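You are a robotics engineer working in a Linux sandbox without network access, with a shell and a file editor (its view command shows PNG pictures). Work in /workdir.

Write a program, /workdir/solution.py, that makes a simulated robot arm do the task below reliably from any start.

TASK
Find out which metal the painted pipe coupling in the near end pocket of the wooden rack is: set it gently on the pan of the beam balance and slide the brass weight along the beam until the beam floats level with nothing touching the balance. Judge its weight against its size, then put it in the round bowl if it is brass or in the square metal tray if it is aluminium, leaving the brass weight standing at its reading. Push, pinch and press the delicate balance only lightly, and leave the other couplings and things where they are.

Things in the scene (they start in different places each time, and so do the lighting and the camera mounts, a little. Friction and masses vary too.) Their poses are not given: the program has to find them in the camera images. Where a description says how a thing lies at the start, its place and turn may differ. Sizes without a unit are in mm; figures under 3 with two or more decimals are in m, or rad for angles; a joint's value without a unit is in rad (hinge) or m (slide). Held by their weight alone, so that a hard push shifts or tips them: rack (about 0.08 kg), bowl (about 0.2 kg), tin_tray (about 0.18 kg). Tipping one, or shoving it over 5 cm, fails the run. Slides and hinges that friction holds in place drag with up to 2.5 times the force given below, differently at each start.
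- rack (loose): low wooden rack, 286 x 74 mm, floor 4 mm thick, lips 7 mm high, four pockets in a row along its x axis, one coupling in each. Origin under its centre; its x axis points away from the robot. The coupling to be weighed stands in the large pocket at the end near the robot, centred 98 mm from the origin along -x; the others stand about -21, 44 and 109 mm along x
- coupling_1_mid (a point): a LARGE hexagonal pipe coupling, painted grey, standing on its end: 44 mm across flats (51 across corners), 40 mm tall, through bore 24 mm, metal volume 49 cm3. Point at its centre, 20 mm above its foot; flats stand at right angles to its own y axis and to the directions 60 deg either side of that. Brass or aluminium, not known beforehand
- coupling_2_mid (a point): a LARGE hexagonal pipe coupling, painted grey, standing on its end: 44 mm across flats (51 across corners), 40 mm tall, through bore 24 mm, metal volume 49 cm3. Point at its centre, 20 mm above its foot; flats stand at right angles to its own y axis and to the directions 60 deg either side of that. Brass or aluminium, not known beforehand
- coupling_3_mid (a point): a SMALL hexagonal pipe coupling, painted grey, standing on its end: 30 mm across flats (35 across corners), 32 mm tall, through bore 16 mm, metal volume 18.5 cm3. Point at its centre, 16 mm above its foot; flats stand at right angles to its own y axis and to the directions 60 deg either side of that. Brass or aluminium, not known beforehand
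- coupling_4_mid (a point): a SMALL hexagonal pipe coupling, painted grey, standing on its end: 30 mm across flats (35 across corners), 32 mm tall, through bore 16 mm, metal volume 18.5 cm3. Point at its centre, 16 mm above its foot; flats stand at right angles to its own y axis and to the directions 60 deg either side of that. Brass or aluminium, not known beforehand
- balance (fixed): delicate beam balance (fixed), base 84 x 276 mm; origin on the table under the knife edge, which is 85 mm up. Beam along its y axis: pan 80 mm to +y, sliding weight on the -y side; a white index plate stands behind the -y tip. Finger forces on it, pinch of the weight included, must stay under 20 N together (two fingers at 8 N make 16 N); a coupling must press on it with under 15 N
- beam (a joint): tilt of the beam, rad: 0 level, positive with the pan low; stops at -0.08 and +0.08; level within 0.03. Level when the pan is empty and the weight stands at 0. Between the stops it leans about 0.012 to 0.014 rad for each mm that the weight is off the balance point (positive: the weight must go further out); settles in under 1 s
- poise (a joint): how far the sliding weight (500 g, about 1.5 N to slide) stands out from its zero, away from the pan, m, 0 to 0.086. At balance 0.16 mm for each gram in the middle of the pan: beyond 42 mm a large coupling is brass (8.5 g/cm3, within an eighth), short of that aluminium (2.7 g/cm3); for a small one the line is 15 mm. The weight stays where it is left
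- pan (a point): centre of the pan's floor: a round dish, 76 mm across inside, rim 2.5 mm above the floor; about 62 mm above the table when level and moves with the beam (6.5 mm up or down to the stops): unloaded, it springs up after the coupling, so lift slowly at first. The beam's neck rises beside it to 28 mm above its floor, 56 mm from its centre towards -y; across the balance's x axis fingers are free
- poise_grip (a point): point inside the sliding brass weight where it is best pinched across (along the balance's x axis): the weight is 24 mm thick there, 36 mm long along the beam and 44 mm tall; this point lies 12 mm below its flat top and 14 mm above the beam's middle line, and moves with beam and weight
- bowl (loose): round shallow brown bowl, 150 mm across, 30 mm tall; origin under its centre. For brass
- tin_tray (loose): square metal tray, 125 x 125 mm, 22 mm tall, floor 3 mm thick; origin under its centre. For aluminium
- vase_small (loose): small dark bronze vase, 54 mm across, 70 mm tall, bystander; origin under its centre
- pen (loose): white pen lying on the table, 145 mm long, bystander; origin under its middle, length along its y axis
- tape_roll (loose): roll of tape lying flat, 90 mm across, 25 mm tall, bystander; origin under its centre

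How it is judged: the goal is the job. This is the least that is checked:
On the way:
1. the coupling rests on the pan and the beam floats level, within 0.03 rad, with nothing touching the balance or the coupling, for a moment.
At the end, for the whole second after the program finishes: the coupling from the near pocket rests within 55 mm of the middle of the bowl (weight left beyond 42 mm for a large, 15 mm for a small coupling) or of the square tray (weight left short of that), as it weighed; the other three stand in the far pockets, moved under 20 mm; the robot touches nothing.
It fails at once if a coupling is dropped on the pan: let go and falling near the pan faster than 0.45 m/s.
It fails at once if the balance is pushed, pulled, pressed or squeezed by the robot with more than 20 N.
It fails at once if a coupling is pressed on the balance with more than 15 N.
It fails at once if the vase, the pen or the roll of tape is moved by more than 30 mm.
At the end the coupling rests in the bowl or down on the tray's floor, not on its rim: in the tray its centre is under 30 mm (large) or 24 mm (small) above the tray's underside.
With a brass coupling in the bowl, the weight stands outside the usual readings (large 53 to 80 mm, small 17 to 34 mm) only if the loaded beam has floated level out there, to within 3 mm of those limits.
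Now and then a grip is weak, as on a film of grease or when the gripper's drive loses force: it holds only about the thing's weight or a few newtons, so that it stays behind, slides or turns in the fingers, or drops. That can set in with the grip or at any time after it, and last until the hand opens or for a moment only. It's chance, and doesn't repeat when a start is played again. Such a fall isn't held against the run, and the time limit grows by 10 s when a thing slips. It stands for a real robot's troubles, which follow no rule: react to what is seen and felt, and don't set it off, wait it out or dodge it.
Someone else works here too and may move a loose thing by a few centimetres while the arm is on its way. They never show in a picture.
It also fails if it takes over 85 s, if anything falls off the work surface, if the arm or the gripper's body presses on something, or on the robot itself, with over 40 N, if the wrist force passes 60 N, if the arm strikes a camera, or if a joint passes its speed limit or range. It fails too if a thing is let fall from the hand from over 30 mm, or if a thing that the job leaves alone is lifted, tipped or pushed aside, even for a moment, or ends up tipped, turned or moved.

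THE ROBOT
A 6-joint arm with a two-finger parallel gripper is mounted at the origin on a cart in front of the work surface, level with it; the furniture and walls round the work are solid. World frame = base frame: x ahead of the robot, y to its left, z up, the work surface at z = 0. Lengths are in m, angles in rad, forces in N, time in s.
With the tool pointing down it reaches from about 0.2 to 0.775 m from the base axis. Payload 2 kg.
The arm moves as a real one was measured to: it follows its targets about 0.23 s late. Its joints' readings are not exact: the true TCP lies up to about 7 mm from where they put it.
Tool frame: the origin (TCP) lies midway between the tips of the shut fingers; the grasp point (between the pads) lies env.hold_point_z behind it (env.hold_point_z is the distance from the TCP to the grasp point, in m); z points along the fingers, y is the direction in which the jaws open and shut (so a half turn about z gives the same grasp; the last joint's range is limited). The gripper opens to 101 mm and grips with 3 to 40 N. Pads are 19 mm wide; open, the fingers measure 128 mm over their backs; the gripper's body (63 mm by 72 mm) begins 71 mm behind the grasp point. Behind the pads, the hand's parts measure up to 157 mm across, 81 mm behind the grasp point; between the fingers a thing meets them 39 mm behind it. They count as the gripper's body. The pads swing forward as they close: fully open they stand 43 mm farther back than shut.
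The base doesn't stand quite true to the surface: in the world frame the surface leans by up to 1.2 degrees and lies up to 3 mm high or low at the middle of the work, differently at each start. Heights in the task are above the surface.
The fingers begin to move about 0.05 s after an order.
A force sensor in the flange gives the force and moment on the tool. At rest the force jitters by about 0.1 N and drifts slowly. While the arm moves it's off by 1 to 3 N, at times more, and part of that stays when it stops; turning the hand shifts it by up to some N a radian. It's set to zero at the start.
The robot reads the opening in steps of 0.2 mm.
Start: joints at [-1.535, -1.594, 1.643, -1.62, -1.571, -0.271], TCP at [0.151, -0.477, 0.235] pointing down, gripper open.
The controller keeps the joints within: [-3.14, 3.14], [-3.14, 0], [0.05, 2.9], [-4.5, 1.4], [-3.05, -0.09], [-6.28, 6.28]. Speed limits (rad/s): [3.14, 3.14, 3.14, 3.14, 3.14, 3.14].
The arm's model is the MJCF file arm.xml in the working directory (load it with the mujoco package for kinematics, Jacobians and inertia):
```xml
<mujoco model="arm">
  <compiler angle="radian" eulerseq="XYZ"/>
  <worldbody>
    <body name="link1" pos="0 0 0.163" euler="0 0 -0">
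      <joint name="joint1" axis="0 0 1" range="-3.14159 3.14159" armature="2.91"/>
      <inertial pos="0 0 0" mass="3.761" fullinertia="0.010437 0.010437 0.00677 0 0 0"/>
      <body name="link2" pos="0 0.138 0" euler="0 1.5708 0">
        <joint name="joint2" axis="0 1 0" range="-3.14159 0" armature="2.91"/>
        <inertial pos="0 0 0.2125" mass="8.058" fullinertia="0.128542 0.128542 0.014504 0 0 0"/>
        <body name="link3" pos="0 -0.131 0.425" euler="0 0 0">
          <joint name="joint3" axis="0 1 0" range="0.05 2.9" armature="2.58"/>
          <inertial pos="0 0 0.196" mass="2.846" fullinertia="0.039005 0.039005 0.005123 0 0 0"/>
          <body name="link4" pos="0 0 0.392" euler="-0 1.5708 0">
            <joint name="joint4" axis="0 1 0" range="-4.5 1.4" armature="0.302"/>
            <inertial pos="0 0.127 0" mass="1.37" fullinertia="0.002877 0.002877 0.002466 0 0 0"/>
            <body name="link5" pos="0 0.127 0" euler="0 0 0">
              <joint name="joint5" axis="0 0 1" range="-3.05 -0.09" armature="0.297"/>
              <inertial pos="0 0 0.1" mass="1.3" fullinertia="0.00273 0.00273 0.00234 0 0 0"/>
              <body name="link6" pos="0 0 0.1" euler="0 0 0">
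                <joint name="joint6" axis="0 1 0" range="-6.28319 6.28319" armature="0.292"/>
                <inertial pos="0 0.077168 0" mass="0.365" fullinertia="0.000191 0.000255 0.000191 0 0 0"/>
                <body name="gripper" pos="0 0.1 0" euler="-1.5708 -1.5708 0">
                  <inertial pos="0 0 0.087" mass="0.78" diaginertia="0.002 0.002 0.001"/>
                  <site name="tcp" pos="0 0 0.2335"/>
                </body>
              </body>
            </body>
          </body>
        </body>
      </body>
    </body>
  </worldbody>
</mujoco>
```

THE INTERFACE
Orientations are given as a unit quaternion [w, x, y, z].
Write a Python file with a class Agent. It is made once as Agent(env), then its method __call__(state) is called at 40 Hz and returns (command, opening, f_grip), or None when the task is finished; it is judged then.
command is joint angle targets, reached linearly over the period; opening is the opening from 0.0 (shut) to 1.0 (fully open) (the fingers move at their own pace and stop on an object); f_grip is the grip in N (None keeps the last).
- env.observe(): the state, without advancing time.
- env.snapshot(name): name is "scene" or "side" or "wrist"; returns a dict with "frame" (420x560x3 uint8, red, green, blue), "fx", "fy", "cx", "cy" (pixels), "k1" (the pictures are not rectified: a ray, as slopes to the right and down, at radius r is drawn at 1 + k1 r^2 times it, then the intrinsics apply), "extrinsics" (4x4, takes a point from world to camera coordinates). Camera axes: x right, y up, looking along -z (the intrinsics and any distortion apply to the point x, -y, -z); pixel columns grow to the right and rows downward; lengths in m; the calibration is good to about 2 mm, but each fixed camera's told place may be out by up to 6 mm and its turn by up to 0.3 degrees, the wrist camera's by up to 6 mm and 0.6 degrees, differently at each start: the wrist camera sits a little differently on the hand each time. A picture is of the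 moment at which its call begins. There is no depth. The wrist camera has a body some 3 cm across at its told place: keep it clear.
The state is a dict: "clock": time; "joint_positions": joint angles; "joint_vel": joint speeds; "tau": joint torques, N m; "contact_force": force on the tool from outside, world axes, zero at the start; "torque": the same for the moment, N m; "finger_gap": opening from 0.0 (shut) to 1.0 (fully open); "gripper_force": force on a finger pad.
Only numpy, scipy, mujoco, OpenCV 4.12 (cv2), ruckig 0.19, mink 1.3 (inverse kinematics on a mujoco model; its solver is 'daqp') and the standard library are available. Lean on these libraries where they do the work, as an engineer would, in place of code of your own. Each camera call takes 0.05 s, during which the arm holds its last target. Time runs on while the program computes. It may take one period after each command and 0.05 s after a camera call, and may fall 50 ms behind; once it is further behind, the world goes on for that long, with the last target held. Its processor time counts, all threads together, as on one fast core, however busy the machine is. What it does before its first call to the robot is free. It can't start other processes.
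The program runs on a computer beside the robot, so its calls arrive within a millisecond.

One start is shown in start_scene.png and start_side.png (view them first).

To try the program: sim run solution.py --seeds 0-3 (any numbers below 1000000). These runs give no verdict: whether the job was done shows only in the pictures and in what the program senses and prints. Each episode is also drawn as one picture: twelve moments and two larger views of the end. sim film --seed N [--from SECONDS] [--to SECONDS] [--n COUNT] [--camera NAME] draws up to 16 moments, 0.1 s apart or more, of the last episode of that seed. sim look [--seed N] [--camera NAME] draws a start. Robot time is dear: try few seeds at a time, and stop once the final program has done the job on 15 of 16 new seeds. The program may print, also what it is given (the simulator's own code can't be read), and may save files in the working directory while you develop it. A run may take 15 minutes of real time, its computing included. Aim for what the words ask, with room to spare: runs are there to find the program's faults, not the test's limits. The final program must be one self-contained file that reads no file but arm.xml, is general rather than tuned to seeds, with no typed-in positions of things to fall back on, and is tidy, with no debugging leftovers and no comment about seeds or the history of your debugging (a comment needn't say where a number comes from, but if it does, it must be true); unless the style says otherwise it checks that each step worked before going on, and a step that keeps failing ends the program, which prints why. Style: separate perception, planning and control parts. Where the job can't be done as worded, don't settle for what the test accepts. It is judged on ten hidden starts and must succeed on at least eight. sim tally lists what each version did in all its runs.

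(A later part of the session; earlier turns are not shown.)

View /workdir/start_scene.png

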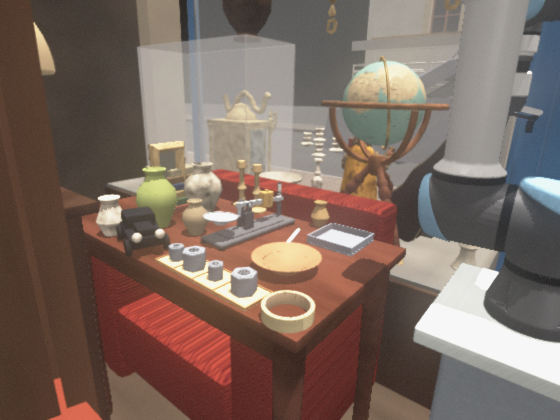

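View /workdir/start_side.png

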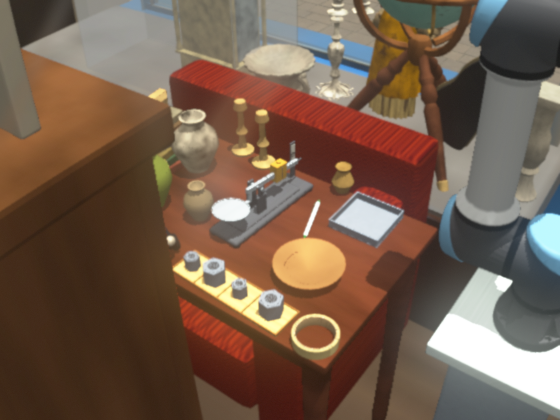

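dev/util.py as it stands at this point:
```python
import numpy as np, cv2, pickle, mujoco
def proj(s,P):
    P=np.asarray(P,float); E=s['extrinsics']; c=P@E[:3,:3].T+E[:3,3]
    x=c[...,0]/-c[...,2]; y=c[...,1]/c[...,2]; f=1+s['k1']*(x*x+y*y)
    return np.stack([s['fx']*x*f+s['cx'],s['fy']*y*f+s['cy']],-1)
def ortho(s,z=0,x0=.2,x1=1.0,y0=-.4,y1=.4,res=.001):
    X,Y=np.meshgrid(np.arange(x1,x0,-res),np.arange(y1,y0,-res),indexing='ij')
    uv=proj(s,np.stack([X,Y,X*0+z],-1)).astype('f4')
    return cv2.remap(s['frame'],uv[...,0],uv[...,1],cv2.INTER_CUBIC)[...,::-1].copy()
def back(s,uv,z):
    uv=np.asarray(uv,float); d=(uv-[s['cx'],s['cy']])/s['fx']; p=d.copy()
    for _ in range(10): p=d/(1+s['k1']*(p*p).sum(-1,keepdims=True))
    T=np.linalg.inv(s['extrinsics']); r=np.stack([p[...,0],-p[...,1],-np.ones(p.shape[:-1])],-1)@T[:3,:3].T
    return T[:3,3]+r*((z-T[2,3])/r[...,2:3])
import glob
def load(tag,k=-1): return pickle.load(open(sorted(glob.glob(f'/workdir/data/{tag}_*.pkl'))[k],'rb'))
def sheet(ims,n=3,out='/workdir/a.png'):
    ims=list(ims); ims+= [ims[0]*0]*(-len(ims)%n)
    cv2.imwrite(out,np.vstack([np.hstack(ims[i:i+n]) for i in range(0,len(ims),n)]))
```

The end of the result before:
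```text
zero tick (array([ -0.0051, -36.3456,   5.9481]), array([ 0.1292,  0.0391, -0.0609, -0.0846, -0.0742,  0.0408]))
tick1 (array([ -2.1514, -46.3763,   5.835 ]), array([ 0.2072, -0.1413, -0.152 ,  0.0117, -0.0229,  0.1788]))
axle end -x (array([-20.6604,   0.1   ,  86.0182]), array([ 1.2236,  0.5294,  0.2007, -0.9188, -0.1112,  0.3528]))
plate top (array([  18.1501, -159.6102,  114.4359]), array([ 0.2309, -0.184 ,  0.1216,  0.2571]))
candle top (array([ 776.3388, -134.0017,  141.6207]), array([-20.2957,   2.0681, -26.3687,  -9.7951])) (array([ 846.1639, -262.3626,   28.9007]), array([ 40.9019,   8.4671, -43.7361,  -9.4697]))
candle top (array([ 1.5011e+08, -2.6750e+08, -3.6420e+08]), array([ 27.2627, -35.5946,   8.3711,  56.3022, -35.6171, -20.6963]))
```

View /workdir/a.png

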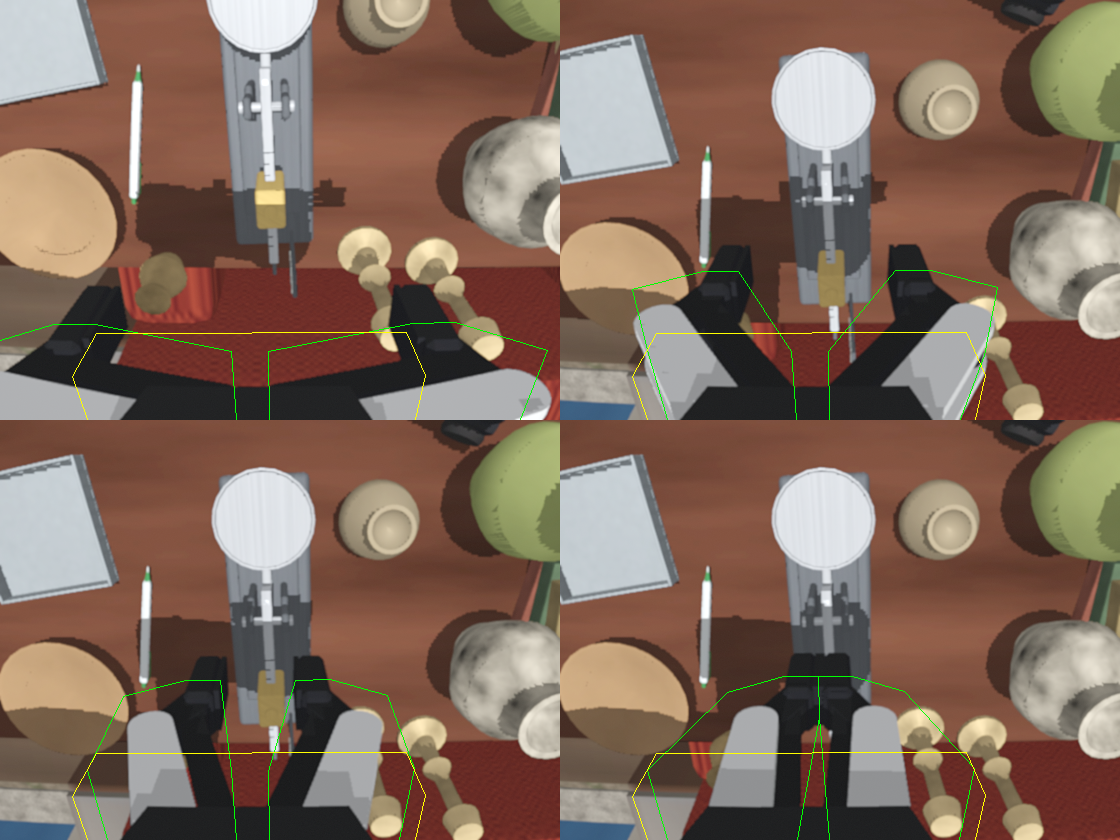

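```bash
cd /workdir; cat > solution.py <<'E'
"""Weigh a pipe coupling on a beam balance and sort it by its metal.

Perception  fits the outlines of convex solids to wrist-camera pictures.
Planning    turns what was seen into hand poses and settings of the weight.
Control     moves the arm and the fingers and watches the forces.
Agent       runs the steps and checks each of them.

Poses are 4x4 matrices with z pointing up from the table. That holds for the
hand too: its pose has the origin at the TCP, x towards the camera and y along
the jaws. Shapes are written in mm; everything else is in m, rad, N and s.
"""
import itertools
from typing import NamedTuple

import cv2
import mink
import mujoco
import numpy as np
import ruckig
from scipy.optimize import approx_fprime
from scipy.spatial.transform import Rotation

MM = 1e-3


class Failure(Exception):
    """The job cannot be carried on."""


class Setback(Exception):
    """A step went wrong and may be tried again."""


# ---------------------------------------------------------------- geometry

def frame(shift=(0, 0, 0), turn=(0, 0, 0)):
    pose = np.eye(4)
    pose[:3, :3] = cv2.Rodrigues(np.array(turn, float))[0]
    pose[:3, 3] = shift
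    return pose


def at(x=0.0, y=0.0, z=0.0, yaw=0.0):
    return frame((x, y, z), (0, 0, yaw))


def apply(pose, points):
    return points @ pose[:3, :3].T + pose[:3, 3]


def seen_from(reference, pose):
    """Position of a pose in the axes of another."""
    return (pose[:3, 3] - reference[:3, 3]) @ reference[:3, :3]


def apart(a, b):
    """Distance between two poses along the table."""
    return np.linalg.norm(seen_from(a, b)[:2])


def heading(pose):
    return np.arctan2(pose[1, 0], pose[0, 0])


def wrap(angle):
    return (angle + np.pi) % (2 * np.pi) - np.pi


def box(x, y, z):
    return MM * np.array(list(itertools.product(x, y, z)), float)


def rounded_box(x, y, z, radius):
    """A box whose edges are bevelled to follow the given radius."""
    insets = radius * np.array([[0, 1, 1], [1, 0, 1], [1, 1, 0], [0.42] * 3])
    return np.vstack([box(*[(low + d, high - d) for (low, high), d in zip((x, y, z), inset)])
                      for inset in insets])


def prism(radius, heights, sides, y=0.0):
    angle = np.arange(sides) * 2 * np.pi / sides
    ring = np.c_[radius * np.cos(angle), y + radius * np.sin(angle)]
    return MM * np.vstack([np.c_[ring, np.full(sides, z)] for z in heights])


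# ------------------------------------------------------- the things' shapes

class Solid(NamedTuple):
    """A convex part. It hides the parts listed after it.

    `cue` names the contrast expected along its outline; a part without one
    only hides others.
    """
    name: str
    points: np.ndarray
    cue: str = ""


def placed(pose, solids):
    return [s._replace(points=apply(pose, s.points)) for s in solids]


def screens(solids):
    return [s._replace(cue="") for s in solids]


class Size(NamedTuple):
    name: str
    flats: float      # mm
    length: float     # mm
    bore: float       # mm
    volume: float     # cm3
    line: float       # m; a reading beyond it means brass


SIZES = (Size("large", 44, 40, 24, 49.0, 0.042), Size("small", 30, 32, 16, 18.5, 0.015))
DENSITY = {"brass": 8.5, "aluminium": 2.7}


class Coupling(NamedTuple):
    """A coupling: origin under its middle, y across a pair of faces fit for the jaws."""
    size: Size
    lying: bool
    pose: np.ndarray

    @property
    def width(self):
        return MM * (self.size.length if self.lying else self.size.flats)

    @property
    def height(self):
        return MM * (self.size.flats if self.lying else self.size.length)

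    @property
    def symmetry(self):
        return np.pi if self.lying else np.pi / 3

    def solids(self):
        size = self.size
        corner = size.flats / np.sqrt(3)
        body = prism(corner, (0, size.length), 6)
        if self.lying:
            tip = frame((0, self.width / 2, self.height / 2), (np.pi / 2, 0, 0))
            body = apply(tip, body)
            top = body[body[:, 2] > 0.9 * self.height]
            return [Solid("top", top, "paint"), Solid("body", body, "paint")]
        return [Solid("bore", prism(size.bore / 2, (size.length,), 20), "step"),
                Solid("top", prism(corner, (size.length,), 6), "paint"),
                Solid("body", body, "paint")]


class Vessel(NamedTuple):
    name: str
    rim: Solid
    floor: float
    yaws: np.ndarray


VESSELS = {
    "brass": Vessel("bowl", Solid("rim", prism(75, (30,), 40), "wood"), 0.005, np.zeros(1)),
    "aluminium": Vessel("tray", Solid("rim", box((-62.5, 62.5), (-62.5, 62.5), (22,)), "grey"),
                        0.003, np.radians(np.arange(0, 90, 3))),
}

RACK = Solid("rack", box((-143, 143), (-37, 37), (7,)), "wood")
RACK_FLOOR = 0.004
POCKETS = (-0.098, -0.021, 0.044, 0.109)

KNIFE_HEIGHT = 0.085
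BEAM_STOP = 0.08
PAN_FLOOR = at(y=0.080, z=-0.023)      # from the knife edge
POISE_ZERO = 0.036                     # from the knife edge to the weight's middle
POISE_TRAVEL = 0.086
POISE_WIDTH = 0.024
POISE_GRIP_HEIGHT = 0.014
READING_PER_GRAM = 0.16 * MM
TILT_PER_METRE = 13.0

BASE = Solid("base", rounded_box((-42, 42), (-160, 116), (4.3, 15.6), 4.3), "grey")
BEARING = Solid("bearing", box((-22, 22), (-8, 8), (78, 92)))
PILLARS = Solid("pillars", box((-16, 16), (-10, 10), (20, 85)))
BEAM = Solid("beam", box((-4.2, 4.2), (-146.4, 30), (5.7,)), "light")
PAN = Solid("pan", prism(42.2, (-22.2, -20.5), 32, y=80), "light")
POISE = Solid("poise", rounded_box((-11.8, 11.8), (-17.8, 17.8), (-18, 26), 1.8), "brass")


class Balance(NamedTuple):
    pose: np.ndarray
    tilt: float
    poise: float

    @property
    def beam(self):
        return self.pose @ frame((0, 0, KNIFE_HEIGHT), (-self.tilt, 0, 0))

    @property
    def pan(self):
        return self.beam @ PAN_FLOOR

    def solids(self):
        beam = self.beam
        return (placed(beam @ at(y=-POISE_ZERO - self.poise), [POISE])
                + placed(self.pose, [BEARING]) + placed(beam, [BEAM, PAN])
                + placed(self.pose, [PILLARS, BASE]))


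FULL_GAP = 0.1008


def pad_retreat(gap):
    """How far the fingertips stand behind the TCP: they swing on links."""
    link, shut = 0.055, 0.058
    swing = np.arcsin(np.sin(shut) + gap / 2 / link)
    return 1.035 * link * (np.cos(shut) - np.cos(swing))


def hand_solids(gap):
    half, tip = gap / 2 / MM, pad_retreat(gap) / MM
    links, pads = [], []
    for side in (-1, 1):
        links.append(Solid("link", np.vstack([
            box((-10, 10), (side * half, side * (half + 14)), (tip + 24,)),
            box((-15, 15), (side * (half + 32),), (tip + 44,)),
            box((-15, 15), (side * 5, side * 45), (90,))])))
        pads.append(Solid("pad", box((-9.2, 9.2), (side * (half + 0.3), side * (half + 12.9)),
                                     (tip, tip + 30)), "dark"))
    return [Solid("palm", box((-30, 15), (-45, 45), (90, 105)))] + links + pads


# -------------------------------------------------------------- perception

def contrast(cue, inner, outer):
    """From -1 to 1: how well two colours suit the inside and outside of an outline."""
    if cue == "step":
        return np.tanh(2 * np.linalg.norm(np.log(inner / outer), axis=-1))
    if cue == "paint":
        return np.maximum(contrast("grey", inner, outer), 0.7 * contrast("step", inner, outer))
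    measure = {
        "grey": lambda r, g, b: 3 * np.minimum(b / r, 1.05),
        "brass": lambda r, g, b: 3 * (g - b - 0.5 * abs(r - g)) / np.maximum(r, g),
        "wood": lambda r, g, b: 6 * np.minimum(g / r, 0.85) - 6 * np.maximum(b / r - 0.8, 0)
        + 0.5 * np.log(r),
        "light": lambda r, g, b: 2 * np.log(b),
        "dark": lambda r, g, b: -np.log(np.minimum(np.maximum(r, b), 70)),
    }[cue]
    return np.tanh(measure(*np.moveaxis(inner, -1, 0)) - measure(*np.moveaxis(outer, -1, 0)))


class View:
    """A wrist picture, with the hand's pose and the correction to the camera's told mount."""

    def __init__(self, shot, hand, gap, mount):
        self.image = shot["frame"].astype(np.float32)
        self.focal = np.array([shot["fx"], shot["fy"]])
        self.centre = np.array([shot["cx"], shot["cy"]])
        self.k1 = shot["k1"]
        self.told = np.linalg.inv(shot["extrinsics"])
        self.hand = hand
        self.gripper = placed(hand, hand_solids(gap))
        self.screens = screens(self.gripper)
        self.remount(mount)

    def remount(self, mount):
        self.camera = self.told @ frame(mount[:3], mount[3:])

    def project(self, points):
        local = (points - self.camera[:3, 3]) @ self.camera[:3, :3]
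        slopes = local[..., :2] / local[..., 2:] * (-1, 1)
        radius2 = np.minimum((slopes ** 2).sum(-1, keepdims=True), 1.5)
        return slopes * (1 + self.k1 * radius2) * self.focal + self.centre

    def colours(self, pixels):
        """Colours at a 2-D array of pixels, lifted so that their ratios stay tame."""
        rgb = cv2.remap(self.image, pixels.astype(np.float32), None, cv2.INTER_CUBIC,
                        borderMode=cv2.BORDER_REPLICATE)
        return np.maximum(rgb, 0) + 8

    def outlines(self, solids):
        return trace(self.project, self.image.shape[:2], solids)


class Outline(NamedTuple):
    """Samples along the visible outline of a solid."""
    solid: Solid
    corners: np.ndarray    # indices of the corners either side, over all solids
    share: np.ndarray      # how far from the first corner to the second
    pixels: np.ndarray
    inward: np.ndarray


def trace(project, shape, solids, spacing=4, margin=2):
    """Outlines of the solids in a picture of the given shape, and the mask of what they hide."""
    hidden = np.ones(shape, np.uint8)
    hidden[3:-3, 3:-3] = 0
    outlines, first = [], 0
    for solid in solids:
        corners = project(solid.points)
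        hull = cv2.convexHull(corners.astype(np.float32), returnPoints=False).ravel()
        if solid.cue:
            pairs = np.c_[hull, np.roll(hull, -1)]
            sides = corners[pairs[:, 1]] - corners[pairs[:, 0]]
            lengths = np.linalg.norm(sides, axis=1)
            ends = np.cumsum(lengths)
            along = np.arange(spacing / 2, ends[-1], spacing)
            side = np.searchsorted(ends, along)
            share = (1 - (ends[side] - along) / lengths[side])[:, None]
            pixels = project(between(solid.points, pairs[side], share))
            inward = sides[side, ::-1] * (-1, 1) / lengths[side, None]
            column, row = np.clip(pixels.round().astype(int), 0, np.array(shape[::-1]) - 1).T
            shown = hidden[row, column] == 0
            if shown.any():
                outlines.append(Outline(solid, first + pairs[side][shown], share[shown],
                                        pixels[shown], inward[shown]))
        polygon = corners[hull].round().astype(np.int32)
        cv2.fillConvexPoly(hidden, polygon, 1)
        cv2.polylines(hidden, [polygon], True, 1, 2 * margin + 1)
        first += len(solid.points)
    return outlines, hidden


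def between(points, pairs, share):
    return points[pairs[:, 0]] * (1 - share) + points[pairs[:, 1]] * share


def edge_offsets(view, outline, reach):
    """Pixels inward from each sample to the best suited edge within reach; NaN if there is none."""
    steps = np.arange(-reach - 2, reach + 2.01, 0.5)
    rgb = view.colours(outline.pixels[:, None] + steps[:, None] * outline.inward[:, None])
    slope = np.linalg.norm(rgb[:, 2:] - rgb[:, :-2], axis=-1)
    before, here, after = slope[:, 2:-4], slope[:, 3:-3], slope[:, 4:-2]
    steps = steps[4:-4]
    merit = contrast(outline.solid.cue, rgb[:, 8:], rgb[:, :-8]) * (1 - 0.5 * (steps / reach) ** 2)
    merit *= (here >= before) & (here > after) & (here > 4)
    best = np.arange(len(rgb)), merit.argmax(1)
    before, here, after = before[best], here[best], after[best]
    offsets = steps[best[1]] + 0.25 * (after - before) / np.maximum(2 * here - before - after, 1e-6)
    return np.where(merit[best] > 0.15, offsets, np.nan)


def fit(views, model, guess, spread, reaches=(6, 4, 2, 2)):
    """Move the parameters of `model(view, x)` until its outlines lie on the pictures' edges.

    `guess` and `spread` are a Gaussian prior. Returns the parameters and, for
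    each solid, the share of its visible outline that found an edge.
    """
    guess, spread = np.asarray(guess, float), np.asarray(spread, float)
    z = np.zeros(len(guess))
    for reach in reaches:
        traced = [view.outlines(model(view, guess + z * spread))[0] for view in views]
        if not all(traced):
            return guess, {}
        offsets = np.concatenate([edge_offsets(view, outline, reach)
                                  for view, outlines in zip(views, traced) for outline in outlines])
        samples = [[np.concatenate([getattr(o, field) for o in outlines])
                    for field in ("corners", "share", "inward")] for outlines in traced]

        def positions(trial):
            rows = []
            for view, (corners, share, inward) in zip(views, samples):
                points = np.vstack([s.points for s in model(view, guess + trial * spread)])
                rows.append((view.project(between(points, corners, share)) * inward).sum(1))
            return np.concatenate(rows)

        found = np.isfinite(offsets)
        jacobian = approx_fprime(z, positions, 1e-3).reshape(len(found), -1)[found]
        step = np.zeros_like(z)
        for scale in np.geomspace(reach, max(0.4, reach / 6), 6):
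            weights = (1 + ((offsets[found] - jacobian @ step) / scale) ** 2) ** -2
            weighted = jacobian.T * weights
            step = np.linalg.solve(weighted @ jacobian + np.eye(len(z)),
                                   weighted @ offsets[found] - z)
        z += step
        offsets[found] -= jacobian @ step
    names = np.array([o.solid.name for outlines in traced for o in outlines for _ in o.pixels])
    support = {str(name): float(np.mean(abs(offsets[names == name]) < 1)) for name in set(names)}
    support["all"] = float(np.mean(abs(offsets) < 1))
    return guess + z * spread, support


def fit_pose(views, solids, pose, spread, reaches=(6, 4, 2, 2)):
    """Refine a rigid thing's pose; `spread` is along and about its own axes."""
    def model(view, x):
        return view.screens + placed(pose @ frame(x[:3], x[3:]), solids)

    x, support = fit(views, model, np.zeros(6), spread, reaches)
    return pose @ frame(x[:3], x[3:]), support.get("all", 0.0)


class Chart:
    """A view laid flat on a plane, in which outlines are searched by sliding them about."""
    DIRECTIONS = 24

    def __init__(self, view, around, height, span, extent, cell):
        self.around, self.height, self.cell = around, height, cell
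        self.span = round(span / cell)
        self.half = self.span + round(extent / cell) + 5
        axis = np.arange(-self.half, self.half + 1) * cell
        grid = np.stack([*np.meshgrid(axis, axis), np.full((len(axis),) * 2, height)], -1)
        pixels = view.project(apply(around, grid)).astype(np.float32)
        self.image = view.colours(pixels)
        self.shown = cv2.remap(1 - view.outlines(view.screens)[1], pixels, None, cv2.INTER_NEAREST)
        self.eye = seen_from(around, view.camera)
        self.responses = {}

    def project(self, points):
        rays = points - self.eye
        flat = self.eye[:2] + rays[:, :2] * (self.height - self.eye[2]) / rays[:, 2:]
        return flat / self.cell + self.half

    def response(self, cue, direction):
        if (cue, direction) not in self.responses:
            angle = 2 * np.pi * direction / self.DIRECTIONS
            step = 1.3 * np.array([np.cos(angle), np.sin(angle)])
            inner, outer = (cv2.getRectSubPix(self.image, self.shown.shape, tuple(self.half + d))
                            for d in (step, -step))
            self.responses[cue, direction] = contrast(cue, inner, outer) * self.shown
        return self.responses[cue, direction]

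    def search(self, solids, yaws):
        """The best score, from -1 to 1, and pose of the solids."""
        best, span = (-1.0, self.around), self.span
        for yaw in yaws:
            outlines, _ = trace(self.project, self.shown.shape, placed(at(yaw=yaw), solids),
                                spacing=3, margin=0)
            total, count = np.zeros((2 * span + 1,) * 2, np.float32), 0
            for outline in outlines:
                turns = np.arctan2(*outline.inward.T[::-1]) / (2 * np.pi)
                directions = np.round(turns * self.DIRECTIONS).astype(int) % self.DIRECTIONS
                cells = np.clip(outline.pixels.round().astype(int), span, 2 * self.half - span)
                for (u, v), direction in zip(cells.tolist(), directions.tolist()):
                    response = self.response(outline.solid.cue, direction)
                    total += response[v - span:v + span + 1, u - span:u + span + 1]
                count += len(cells)
            _, peak, _, where = cv2.minMaxLoc(total / count)
            if peak > best[0]:
                best = peak, self.around @ at(*(np.array(where) - span) * self.cell, yaw=yaw)
        return best


def find_flat(view, solid, around, span, yaws):
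    """Find a low, flat thing within `span` of a pose on the table."""
    extent = np.linalg.norm(solid.points[:, :2], axis=1).max()
    chart = Chart(view, around, solid.points[:, 2].mean(), span, extent, cell=0.003)
    _, pose = chart.search([solid], yaws)
    pose, support = fit_pose([view], [solid], pose, (0.005, 0.005, 0.003, 0, 0, 0.03))
    return pose if support > 0.4 else None


def find_rack(view, around, span):
    pose = find_flat(view, RACK, around, span, np.radians(np.arange(-90, 90, 2)))
    if pose is None:
        raise Failure("the rack is not in sight")
    return pose if pose[:2, 0] @ pose[:2, 3] > 0 else pose @ at(yaw=np.pi)


def match_coupling(view, around, span, sizes, postures):
    """Yield (score, coupling) for each size and posture that might rest near a pose."""
    chart = Chart(view, around, 0.025, span, 0.045, cell=0.0015)
    for size, lying in itertools.product(sizes, postures):
        coupling = Coupling(size, lying, around)
        score, pose = chart.search(coupling.solids(), np.arange(0, coupling.symmetry, np.pi / 18))
        yield score, coupling._replace(pose=pose)


def refine_coupling(views, coupling, height_spread=0.002):
    spread = (0.004, 0.004, height_spread, 0.005, 0.005, 0.15)
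    pose, support = fit_pose(views, coupling.solids(), coupling.pose, spread, (5, 3, 2, 2))
    return coupling._replace(pose=pose), support


def find_coupling(view, around, span, sizes, postures=(False,)):
    """The coupling that rests within `span` of a pose, or None."""
    fits = [refine_coupling([view], coupling)
            for _, coupling in match_coupling(view, around, span, sizes, postures)]
    coupling, support = max(fits, key=lambda result: result[1])
    return coupling if support > 0.5 else None


def find_in_hand(view, coupling):
    """The coupling between the fingers, which may have slid or turned there, or None."""
    fits = [fit_pose([view], coupling.solids(), coupling.pose @ at(z=-slid),
                     (0.004, 0.0005, 0.004, 0.005, 0.1, 0.005), (10, 6, 3, 2))
            for slid in (0.0, 0.008, 0.016)]
    pose, support = max(fits, key=lambda result: result[1])
    return coupling._replace(pose=pose) if support > 0.45 else None


def likeness(view, solids):
    """Summed contrast along the outlines of the solids."""
    total = 0.0
    for outline in view.outlines(view.screens + solids)[0]:
        inner, outer = view.colours(np.stack([outline.pixels + 2 * outline.inward,
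                                              outline.pixels - 2 * outline.inward]))
        total += contrast(outline.solid.cue, inner, outer).sum()
    return total


def scan_balance(view, balance, load=()):
    """Rough tilt of the beam and place of the weight, by trying their whole ranges."""
    def merit(candidate, names):
        parts = [s if s.name in names else s._replace(cue="") for s in candidate.solids()]
        return likeness(view, placed(candidate.pan, load) + parts)

    balance = max((balance._replace(tilt=tilt) for tilt in np.linspace(-BEAM_STOP, BEAM_STOP, 11)),
                  key=lambda candidate: merit(candidate, ("beam", "pan")))
    return max((balance._replace(poise=poise) for poise in np.linspace(0, POISE_TRAVEL, 44)),
               key=lambda candidate: merit(candidate, ("poise",)))


def fit_balance(views, balance, shift, turn, load=(), reaches=(4, 3, 2, 2)):
    """Refine the balance's pose, tilt and weight; `load` are solids on its pan."""
    def state(x):
        return Balance(balance.pose @ frame(x[:3], x[3:6]), *x[6:])

    def model(view, x):
        return view.screens + placed(balance.pan, load) + state(x).solids()

    x, support = fit(views, model, np.r_[np.zeros(6), balance.tilt, balance.poise],
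                     [shift] * 3 + [turn] * 3 + [0.03, 0.005], reaches)
    return state(x), min(support.get(name, 0.0) for name in ("base", "beam", "pan", "poise"))


def find_balance(view, around, span):
    middle = at(y=BASE.points[:, 1].mean())
    slab = placed(np.linalg.inv(middle), [BASE])[0]
    pose = find_flat(view, slab, around, span, np.radians(np.arange(-90, 90, 2)))
    if pose is None:
        raise Failure("the balance is not in sight")
    ways = [scan_balance(view, Balance(pose @ at(yaw=yaw) @ np.linalg.inv(middle), 0.0, 0.0))
            for yaw in (0, np.pi)]
    return max(ways, key=lambda balance: likeness(view, balance.solids()))


def read_balance(view, balance, load):
    """The balance with its present tilt and weight, or None if they cannot be made out."""
    seen, support = fit_balance([view], scan_balance(view, balance, load), 0.0005, 0.002, load)
    return balance._replace(tilt=seen.tilt, poise=seen.poise) if support > 0.4 else None


def fit_mount(view):
    """First correction of the camera's mount, from where the fingertips appear."""
    def model(view, x):
        view.remount(np.r_[x, 0, 0, 0])
        return view.gripper

    starts = itertools.product((-0.005, 0, 0.005), repeat=2)
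    fits = [fit([view], model, (x, y, 0), [0.005] * 3, (10, 6, 3)) for x, y in starts]
    shift, _ = max(fits, key=lambda result: result[1].get("all", 0.0))
    return np.r_[shift, 0, 0, 0]


def calibrate(views, balance, mount):
    """The camera's mount and the balance together, from views with the hand turned differently."""
    def state(x):
        return Balance(balance.pose @ frame(x[6:9], x[9:12]), *x[12:])

    def model(view, x):
        view.remount(x[:6])
        return view.gripper + state(x).solids()

    guess = np.r_[mount, np.zeros(6), balance.tilt, balance.poise]
    spread = [0.003] * 3 + [0.007] * 3 + [0.008] * 3 + [0.015] * 3 + [0.03, 0.005]
    x, support = fit(views, model, guess, spread, (14, 10, 7, 4, 3, 2, 2))
    if min(support.get(name, 0.0) for name in ("pad", "base", "beam", "pan", "poise")) < 0.4:
        raise Setback("the views of the balance do not agree")
    return state(x), x[:6]


# ---------------------------------------------------------------- planning

SURVEY = at(0.41, 0.08, 0.40, np.pi)   # hand pose from which the camera sees the whole work area
WORK_AREA, WORK_SPAN = at(0.52, 0.08), 0.25
CARRY_HEIGHT = 0.09                    # of a carried coupling's foot above the table
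HOVER = 0.06                           # of the hand above a grasp
LEVEL = 0.014                          # tilt accepted as level
JAW_CLEARANCE = 0.009                  # on each side of a thing


def at_height(table, pose, height):
    """The pose moved to the given height above the table."""
    return pose @ at(z=height - seen_from(table, pose)[2])


def upright(table, pose):
    """The pose stood square to the table."""
    local = np.linalg.inv(table) @ pose
    return table @ at(*local[:3, 3], yaw=heading(local))


def across_balance(balance):
    """Hand pose that looks at the beam from the robot's side."""
    return balance.pose @ at(-0.045, -0.01, 0.21, np.pi)


def along_balance(balance):
    """Hand pose that looks along the beam, turned as for the work on it."""
    return balance.pose @ at(0, -0.03, 0.25, -np.pi / 2)


def poise_pinch(balance, hold_point):
    grip = balance.beam @ at(y=-POISE_ZERO - balance.poise, z=POISE_GRIP_HEIGHT)
    tip = hold_point + pad_retreat(POISE_WIDTH)
    return upright(balance.pose, grip) @ at(z=-tip, yaw=-np.pi / 2)


def grasp_offset(coupling):
    """Hand pose in the coupling's axes: the pads cover its upper two thirds."""
    return at(z=0.3 * coupling.height - pad_retreat(coupling.width))


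def obstacles(balance, rack):
    """Upright cylinders that the fingers must miss, as (pose, radius, height above the table)."""
    beam = [(balance.pose @ at(y=y), 0.012, 0.115) for y in np.arange(-0.16, 0.025, 0.02)]
    others = [(rack @ at(x=x), 0.026, 0.045) for x in POCKETS[1:]]
    return beam + others + [(balance.pose, 0.024, 0.095), (balance.pan, 0.043, 0.06)]


def face_to_hand(coupling, hand_yaw, table, hindrances):
    """The coupling with its axes turned to the grasp that has room and is nearest to `hand_yaw`."""
    foot = seen_from(table, coupling.pose)[2]
    reach = coupling.width / 2 + JAW_CLEARANCE + 0.007

    def cost(pose):
        room = min(apart(pose @ at(y=side * reach), centre) - radius - 0.012
                   for centre, radius, top in hindrances if top > foot + 0.01 for side in (-1, 1))
        return abs(wrap(heading(pose) - hand_yaw)) + 200 * max(0.0, 0.008 - room)

    turns = np.arange(0, 2 * np.pi - 0.01, coupling.symmetry)
    return coupling._replace(pose=min((coupling.pose @ at(yaw=yaw) for yaw in turns), key=cost))


def usual_readings(size):
    return [size.volume * density * READING_PER_GRAM for density in DENSITY.values()]


def next_setting(balance, untried):
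    """Where to slide the weight next; takes the usual reading it tries out of `untried`."""
    target = balance.poise + balance.tilt / TILT_PER_METRE
    if abs(balance.tilt) > BEAM_STOP - 0.008:
        way = np.sign(balance.tilt)
        ahead = [reading for reading in untried if (reading - balance.poise) * way > 0.004]
        if ahead:
            target = min(ahead, key=lambda reading: abs(reading - balance.poise))
            untried.remove(target)
        else:
            target += 0.004 * way
    return float(np.clip(target, 0.001, POISE_TRAVEL - 0.001))


# ----------------------------------------------------------------- control

class Arm:
    """Hand motions as generators: each yields commands and is sent the robot's state."""
    PERIOD = 0.025
    FLIP = frame(turn=(np.pi, 0, 0))    # between the tool's axes and the hand pose's
    MID_YAW = -0.75 * np.pi             # the hand turns up to half a turn either way from here

    def __init__(self, env):
        model = mujoco.MjModel.from_xml_path("arm.xml")
        self.measured, self.commanded = mink.Configuration(model), mink.Configuration(model)
        self.task = mink.FrameTask("tcp", "site", position_cost=1.0, orientation_cost=1.0)
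        self.limits = [mink.ConfigurationLimit(model)]
        self.state = env.observe()
        self.commanded.update(self.state["joint_positions"])
        self.target = self.hand
        self.opening, self.grip_force = 1.0, 10.0
        self.held_width = None

    @property
    def hand(self):
        self.measured.update(self.state["joint_positions"])
        return self.measured.get_transform_frame_to_world("tcp", "site").as_matrix() @ self.FLIP

    @property
    def gap(self):
        return self.state["finger_gap"] * FULL_GAP

    def tick(self):
        self.state = yield self.commanded.q, self.opening, self.grip_force

    def wait(self, seconds):
        for _ in range(round(seconds / self.PERIOD)):
            yield from self.tick()

    def aim(self, pose):
        self.target = pose
        self.task.set_target(mink.SE3.from_matrix(pose @ self.FLIP))
        for _ in range(2):
            step = mink.solve_ik(self.commanded, [self.task], 1.0, "daqp", 1e-8, limits=self.limits)
            self.commanded.integrate_inplace(step, 1.0)

    def coordinates(self, pose):
        lean_x, lean_y, yaw = Rotation.from_matrix(pose[:3, :3]).as_euler("XYZ")
        return [*pose[:3, 3], lean_x, lean_y, self.MID_YAW + wrap(yaw - self.MID_YAW)]

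    def line(self, goal, speed):
        """Poses, one for each period, along a smooth straight move."""
        request = ruckig.InputParameter(6)
        request.current_position = self.coordinates(self.target)
        request.target_position = self.coordinates(goal)
        request.max_velocity = [speed] * 3 + [0.5, 0.5, 1.8]
        request.max_acceleration = [1.2] * 3 + [2.0, 2.0, 5.0]
        request.max_jerk = [10.0] * 3 + [20.0, 20.0, 30.0]
        request.synchronization = ruckig.Synchronization.Phase
        path = ruckig.Trajectory(6)
        ruckig.Ruckig(6).calculate(request, path)
        for time in np.arange(self.PERIOD, path.duration + self.PERIOD, self.PERIOD):
            point = path.at_time(min(time, path.duration))[0]
            yield frame(point[:3], Rotation.from_euler("XYZ", point[3:]).as_rotvec())

    def check_hold(self):
        if self.held_width and self.gap < self.held_width - 0.006:
            raise Setback("the coupling slipped out of the fingers")

    def move(self, goal, speed=0.4):
        """Send the hand to a pose; it arrives a little after this returns."""
        for pose in self.line(goal, speed):
            self.aim(pose)
            yield from self.tick()
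        self.check_hold()

    def arrived(self):
        error = np.linalg.norm(seen_from(self.target, self.hand))
        return error < 0.0004 and abs(self.state["joint_vel"]).max() < 0.01

    def settle(self):
        for _ in range(round(1.0 / self.PERIOD)):
            if self.arrived():
                break
            yield from self.tick()
        self.check_hold()

    def go(self, goal, speed=0.4):
        yield from self.move(goal, speed)
        yield from self.settle()

    def probe(self, goal, speed, limit):
        """Move from rest; stop and return True if the force on the hand changes by over `limit`."""
        rest = self.state["contact_force"]
        trailing = itertools.repeat(goal, round(0.6 / self.PERIOD))
        for pose in itertools.chain(self.line(goal, speed), trailing):
            self.aim(pose)
            yield from self.tick()
            if np.linalg.norm(self.state["contact_force"] - rest) > limit:
                self.aim(self.hand)
                yield from self.wait(0.3)
                return True
            if pose is goal and self.arrived():
                break
        return False

    def spread(self, gap):
        """Order a gap without waiting for it."""
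        self.held_width = None
        self.opening = min(gap / FULL_GAP, 1.0)

    def await_fingers(self):
        for _ in range(round(1.0 / self.PERIOD)):
            if abs(self.state["finger_gap"] - self.opening) < 0.01:
                break
            yield from self.tick()

    def ramp_fingers(self, start, end, speed):
        for gap in np.linspace(start, end, 2 + int(abs(end - start) / speed / self.PERIOD)):
            self.spread(gap)
            yield from self.tick()

    def pinch(self, width, force):
        """Close softly on a thing; return whether something of that width is held."""
        self.grip_force = force
        self.spread(width + 0.005)
        yield from self.await_fingers()
        yield from self.ramp_fingers(width + 0.005, width - 0.003, 0.025)
        self.spread(0.0)
        yield from self.wait(0.25)
        return abs(self.gap - width) < 0.004

    def release(self):
        gap = self.gap
        yield from self.ramp_fingers(gap, gap + 0.004, 0.015)
        self.spread(gap + 2 * JAW_CLEARANCE)
        yield from self.await_fingers()


# ------------------------------------------------------------------ the job

class Agent:
    TRIES = 4
    CARRY_GRIP, SET_DOWN_GRIP, POISE_GRIP = 30.0, 12.0, 6.0

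    def __init__(self, env):
        self.env = env
        self.arm = Arm(env)
        self.mount = np.zeros(6)
        self.balance = self.rack = self.coupling = None
        self.vessels = {}
        self.steps = self.run()
        self.started = False

    def __call__(self, state):
        try:
            command = self.steps.send(state if self.started else None)
            self.started = True
            return command
        except StopIteration:
            return None
        except Failure as reason:
            self.report(f"giving up: {reason}")
            return None

    def report(self, text):
        print(f"{self.arm.state['clock']:5.1f} s  {text}")

    @property
    def table(self):
        return self.balance.pose

    def look(self):
        return View(self.env.snapshot("wrist"), self.arm.hand, self.arm.gap, self.mount)

    def look_from(self, pose):
        yield from self.arm.go(pose)
        return self.look()

    def run(self):
        yield from self.arm.move(frame((0.33, -0.25, 0.33)) @ at(yaw=-0.7 * np.pi), 0.5)
        yield from self.attempt(self.survey)
        yield from self.attempt(self.load_pan, self.recover)
        metal = yield from self.weigh()
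        yield from self.attempt(lambda: self.put_away(metal), self.recover)
        self.report(f"done: the coupling is in the {VESSELS[metal].name}")

    def attempt(self, step, remedy=None):
        for tries_left in reversed(range(self.TRIES)):
            try:
                return (yield from step())
            except Setback as reason:
                if not tries_left:
                    raise Failure(f"{reason}, at the last of {self.TRIES} tries") from None
                self.report(f"{reason}; trying again")
            if remedy:
                yield from remedy()

    # ---- finding things

    def survey(self):
        overview = yield from self.look_from(SURVEY)
        self.mount = fit_mount(overview)
        overview.remount(self.mount)
        balance = find_balance(overview, WORK_AREA, WORK_SPAN)
        along = yield from self.look_from(along_balance(balance))
        across = yield from self.look_from(across_balance(balance))
        self.balance, self.mount = calibrate([overview, along, across], balance, self.mount)
        overview.remount(self.mount)
        area = upright(self.table, at_height(self.table, WORK_AREA, 0.0))
        for metal, vessel in VESSELS.items():
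            self.vessels[metal] = find_flat(overview, vessel.rim, area, WORK_SPAN, vessel.yaws)
            if self.vessels[metal] is None:
                raise Setback(f"the {vessel.name} is not in sight")
        self.rack = find_rack(overview, area, WORK_SPAN)
        yield from self.find_in_rack()
        self.report(f"the coupling is {self.coupling.size.name}")

    def find_in_rack(self):
        pocket = self.rack @ at(x=POCKETS[0], z=RACK_FLOOR)
        view = yield from self.look_from(pocket @ at(z=0.15, yaw=np.pi))
        self.rack = find_rack(view, self.rack, 0.06)
        self.coupling = find_coupling(view, self.rack @ at(x=POCKETS[0], z=RACK_FLOOR), 0.025, SIZES)
        if self.coupling is None:
            raise Setback("no coupling is seen in the near pocket")

    def recover(self):
        raise Failure("todo")
        yield

    # ---- handling the coupling

    def rise(self, height):
        """Go straight up until the TCP is at least that high above the table."""
        if seen_from(self.table, self.arm.target)[2] < height:
            yield from self.arm.move(at_height(self.table, self.arm.target, height), 0.25)

    def pick(self, hand_yaw):
        """Take the coupling and lift it to carrying height; return its pose in the hand."""
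        arm = self.arm
        coupling = face_to_hand(self.coupling, hand_yaw, self.table,
                                obstacles(self.balance, self.rack))
        arm.spread(coupling.width + 2 * JAW_CLEARANCE)
        grasp = upright(self.table, coupling.pose) @ grasp_offset(coupling)
        view = yield from self.look_from(grasp @ at(z=HOVER))
        coupling, support = refine_coupling([view], coupling)
        if support < 0.5:
            raise Setback("the coupling is no longer where it was")
        self.coupling = coupling
        grasp = upright(self.table, coupling.pose) @ grasp_offset(coupling)
        yield from arm.move(grasp @ at(z=coupling.height * 0.7))
        yield from arm.settle()
        if (yield from arm.probe(grasp, 0.05, 6.0)):
            raise Setback("the fingers met something on the way down")
        if not (yield from arm.pinch(coupling.width, self.CARRY_GRIP)):
            raise Setback("the fingers missed the coupling")
        arm.held_width = coupling.width
        in_hand = np.linalg.inv(grasp_offset(coupling))
        yield from arm.go(grasp @ at(z=0.014), 0.025)
        held = self.check_in_hand(self.look(), in_hand)
        if np.linalg.norm(seen_from(in_hand, held)) > 0.003:
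            yield from arm.probe(grasp, 0.02, 4.0)
            raise Setback("the coupling slides in the fingers")
        foot = max(CARRY_HEIGHT, seen_from(self.table, grasp @ in_hand)[2])
        yield from arm.move(at_height(self.table, grasp @ in_hand, foot) @ np.linalg.inv(in_hand), 0.2)
        return held

    def check_in_hand(self, view, in_hand):
        held = find_in_hand(view, self.coupling._replace(pose=view.hand @ in_hand))
        if held is None:
            raise Setback("the coupling is not seen in the fingers")
        return np.linalg.inv(view.hand) @ held.pose

    def hand_for(self, spot, in_hand):
        """Hand pose that puts the held coupling's lowest point on a spot, its middle above it."""
        body = apply(in_hand, self.coupling.solids()[-1].points)
        return spot @ at(*-body[:, :2].mean(0), -body[:, 2].min())

    def carry(self, spot, in_hand, height=CARRY_HEIGHT):
        yield from self.arm.move(self.hand_for(at_height(self.table, spot, height), in_hand), 0.3)

    def beside_pan(self):
        """A spot from which the way to the pan is clear of the beam."""
        return upright(self.table, self.balance.pan) @ at(x=-0.08, yaw=-np.pi / 2)

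    def load_pan(self):
        arm = self.arm
        in_hand = yield from self.pick(np.pi)
        pan = self.balance._replace(tilt=0.0).pan @ at(yaw=-np.pi / 2)
        yield from self.carry(pan, in_hand)
        yield from arm.settle()
        in_hand = self.check_in_hand(self.look(), in_hand)
        arm.grip_force = self.SET_DOWN_GRIP
        yield from arm.go(self.hand_for(pan @ at(z=0.012), in_hand), 0.1)
        self.coupling = self.coupling._replace(pose=pan)
        yield from arm.probe(self.hand_for(pan, in_hand), 0.015, 6.0)
        yield from arm.release()
        yield from self.inspect()
        if apart(self.balance.pan, self.coupling.pose) > 0.005:
            raise Setback("the coupling stands off the middle of the pan")

    # ---- weighing

    def inspect(self):
        """Stand clear of the balance and read it once the beam is at rest."""
        yield from self.rise(0.15)
        self.arm.spread(FULL_GAP)
        yield from self.arm.go(across_balance(self.balance))
        tilts = []
        for _ in range(8):
            on_pan = np.linalg.inv(self.balance.pan) @ self.coupling.pose
            view = self.look()
            seen = read_balance(view, self.balance, placed(on_pan, screens(self.coupling.solids())))
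            if seen:
                self.balance = seen
                self.coupling = self.coupling._replace(pose=seen.pan @ on_pan)
                tilts.append(seen.tilt)
                if len(tilts) > 1 and abs(tilts[-1] - tilts[-2]) < 0.003:
                    break
            yield from self.arm.wait(0.15)
        else:
            raise Failure("the balance cannot be read")
        self.report(f"weight at {seen.poise / MM:.1f} mm, beam at {seen.tilt:+.3f} rad")
        coupling = find_coupling(view, seen.pan, 0.02, [self.coupling.size], (False, True))
        if coupling is None:
            raise Setback("the coupling is not on the pan")
        self.coupling = coupling

    def slide_poise(self, setting):
        """Pinch the weight, bring it to the setting with the beam held level, and let go."""
        arm = self.arm
        pinch = poise_pinch(self.balance, self.env.hold_point_z)
        goal = poise_pinch(self.balance._replace(tilt=0.0, poise=setting), self.env.hold_point_z)
        arm.spread(POISE_WIDTH + 0.014)
        yield from arm.move(pinch @ at(z=0.07))
        yield from arm.go(pinch @ at(z=0.032), 0.2)
        if (yield from arm.probe(pinch, 0.05, 5.0)):
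            self.report("the fingers met something on the way to the weight")
            return
        if not (yield from arm.pinch(POISE_WIDTH, self.POISE_GRIP)):
            self.report("the fingers missed the weight")
        elif (yield from arm.probe(goal, 0.025, 8.0)):
            self.report("the weight resists")
        yield from arm.release()

    def weigh(self):
        size = self.coupling.size
        untried = usual_readings(size)
        for _ in range(7):
            if abs(self.balance.tilt) < LEVEL:
                metal = "brass" if self.balance.poise > size.line else "aluminium"
                grams = self.balance.poise / READING_PER_GRAM
                self.report(f"level: {grams:.0f} g, {grams / size.volume:.1f} g/cm3, {metal}")
                return metal
            yield from self.slide_poise(next_setting(self.balance, untried))
            yield from self.attempt(self.inspect)
        raise Failure("the beam does not come level")

    # ---- sorting

    def put_away(self, metal):
        arm, vessel = self.arm, VESSELS[metal]
        in_hand = yield from self.pick(heading(self.table) - np.pi / 2)
        yield from self.carry(self.beside_pan(), in_hand)
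        spot = self.vessels[metal]
        for height in (CARRY_HEIGHT, 0.045, 0.045, 0.045):
            turn = at(yaw=heading(arm.target) - heading(spot))
            yield from self.carry(spot @ turn, in_hand, height)
            yield from arm.settle()
            view = self.look()
            in_hand = self.check_in_hand(view, in_hand)
            view.screens += placed(view.hand @ in_hand, screens(self.coupling.solids()))
            seen = find_flat(view, vessel.rim, spot, 0.07, vessel.yaws)
            if seen is None:
                raise Failure(f"the {vessel.name} is no longer in sight")
            moved, spot = apart(spot, seen), seen
            if height < CARRY_HEIGHT and moved < 0.004:
                break
        self.vessels[metal] = spot
        floor = spot @ at(z=vessel.floor, yaw=heading(arm.target) - heading(spot))
        arm.grip_force = self.SET_DOWN_GRIP
        yield from arm.go(self.hand_for(floor @ at(z=0.007), in_hand), 0.08)
        touched = yield from arm.probe(self.hand_for(floor @ at(z=-0.005), in_hand), 0.01, 2.5)
        print("touch", touched, seen_from(spot, arm.hand @ in_hand), seen_from(self.table, spot))
        self.coupling = self.coupling._replace(pose=floor)
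        yield from arm.release()
        yield from self.rise(0.08)
        arm.spread(FULL_GAP)
        view = yield from self.look_from(floor @ at(z=0.13))
        coupling = find_coupling(view, floor, 0.025, [self.coupling.size], (False, True))
        if coupling is None:
            raise Setback(f"the coupling is not seen in the {vessel.name}")
E
cat > dev/tail.py <<'E'

import pickle as _p, time as _t
_A=Agent; _fit=fit
_fits=[]
def fit(views,model,guess,spread,*a,**k):
    r=_fit(views,model,guess,spread,*a,**k); _fits.append((_clock[0],model.__qualname__.split('.')[0],{k:round(v,2) for k,v in r[1].items()},r[0])); return r
_clock=[0]
class Agent(_A):
    def __init__(s,env):
        super().__init__(env); s.shots=[]; s.log=[]; s.notes=[]
    def report(s,t): s.notes.append((s.arm.state['clock'],t)); super().report(t)
    def look(s):
        d=s.env.snapshot('wrist'); s.shots.append(dict(shot=d,hand=s.arm.hand,gap=s.arm.gap,mount=s.mount.copy(),t=s.arm.state['clock'],
           balance=tuple(s.balance) if s.balance else None,rack=s.rack,vessels=dict(s.vessels),coupling=(tuple(s.coupling[0]),)+tuple(s.coupling[1:]) if s.coupling else None)); _clock[0]=s.arm.state['clock']
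        return View(d,s.arm.hand,s.arm.gap,s.mount)
    def __call__(s,st):
        try: r=super().__call__(st)
        except Exception:
            import traceback; print(traceback.format_exc()); r=None
        s.log.append((st,s.arm.target,s.arm.opening,s.arm.grip_force))
        if r is None:
            n='data/run_%d.pkl'%(_t.time()*10); print(n)
            _p.dump((s.shots,s.log,_fits,s.notes),open(n,'wb'))
        return r
E
cat > dev/run.sh <<'E'
cd /workdir; cat solution.py dev/tail.py > dev/logged.py; sim run dev/logged.py --seeds $1
E
cat > dev/t1.py <<'E'
import sys; sys.path.insert(0,'/workdir')
from util import *
from solution import *
import time
np.set_printoptions(precision=4,suppress=True,linewidth=150)
def draw(v,solids,k=2,im=None):
    if im is None: im=cv2.resize(v.image.astype('u1')[...,::-1],None,fx=k,fy=k,interpolation=cv2.INTER_CUBIC)
    for o in v.outlines(v.screens+solids)[0]:
        for p,e in zip(o.pixels,edge_offsets(v,o,2)): cv2.circle(im,tuple(((p+.5)*k-.5).round().astype(int)),1,(0,255,0) if abs(e)<1 else (0,0,255),-1)
    return im
if __name__=='__main__':
  S,L=load('e1'); mk=lambda i,m:View(S[i],S[i]['tcp']@Arm.FLIP,S[i]['state']['finger_gap']*FULL_GAP,m)
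  t=time.time(); m=fit_mount(mk(2,np.zeros(6))); print(m,time.time()-t)
  v=mk(2,m); t=time.time(); b=find_balance(v,WORK_AREA,WORK_SPAN); print(b,time.time()-t)
  t=time.time(); b,m=calibrate([v,mk(7,m),mk(10,m)],b,m); print(b,m,time.time()-t)
  v=mk(3,m); area=upright(b.pose,at_height(b.pose,WORK_AREA,0)); im=draw(v,b.solids())
  for ve in VESSELS.values():
    t=time.time(); p=find_flat(v,ve.rim,area,WORK_SPAN,ve.yaws); print(p,time.time()-t); draw(v,placed(p,[ve.rim]),im=im)
  v2=mk(6,m); t=time.time(); r=find_rack(v2,area,WORK_SPAN); print(r,time.time()-t); im2=draw(v2,placed(r,[RACK]))
  t=time.time(); c=find_coupling(v2,r@at(x=POCKETS[0],z=.004),.025,SIZES); print(c,time.time()-t); draw(v2,placed(c.pose,c.solids()),im=im2)
  for i in (4,5): print(refine_coupling([mk(i,m)],c)[0].pose[:3,3],refine_coupling([mk(i,m)],c)[1])
  for i in (7,9,10): t=time.time(); print(read_balance(mk(i,m),b,())[1:],time.time()-t)
  sheet([im,im2],2)
E
cd dev; python t1.py
```

View /workdir/a.png

```text
[-0.0012  0.0048 -0.0008  0.      0.      0.    ] 0.04780006408691406
Balance(pose=array([[ 0.9993, -0.0365,  0.    ,  0.654 ],
       [ 0.0365,  0.9993,  0.    ,  0.0824],
       [ 0.    ,  0.    ,  1.    ,  0.0048],
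       [ 0.    ,  0.    ,  0.    ,  1.    ]]), tilt=np.float64(-0.08), poise=np.float64(0.084)) 0.17412233352661133
Traceback (most recent call last):
  File "/workdir/dev/t1.py", line 15, in <module>
    t=time.time(); b,m=calibrate([v,mk(7,m),mk(10,m)],b,m); print(b,m,time.time()-t)
                       ~~~~~~~~~^^^^^^^^^^^^^^^^^^^^^^^^^^
  File "/workdir/solution.py", line 565, in calibrate
    raise Setback("the views of the balance do not agree")
solution.Setback: the views of the balance do not agree
```

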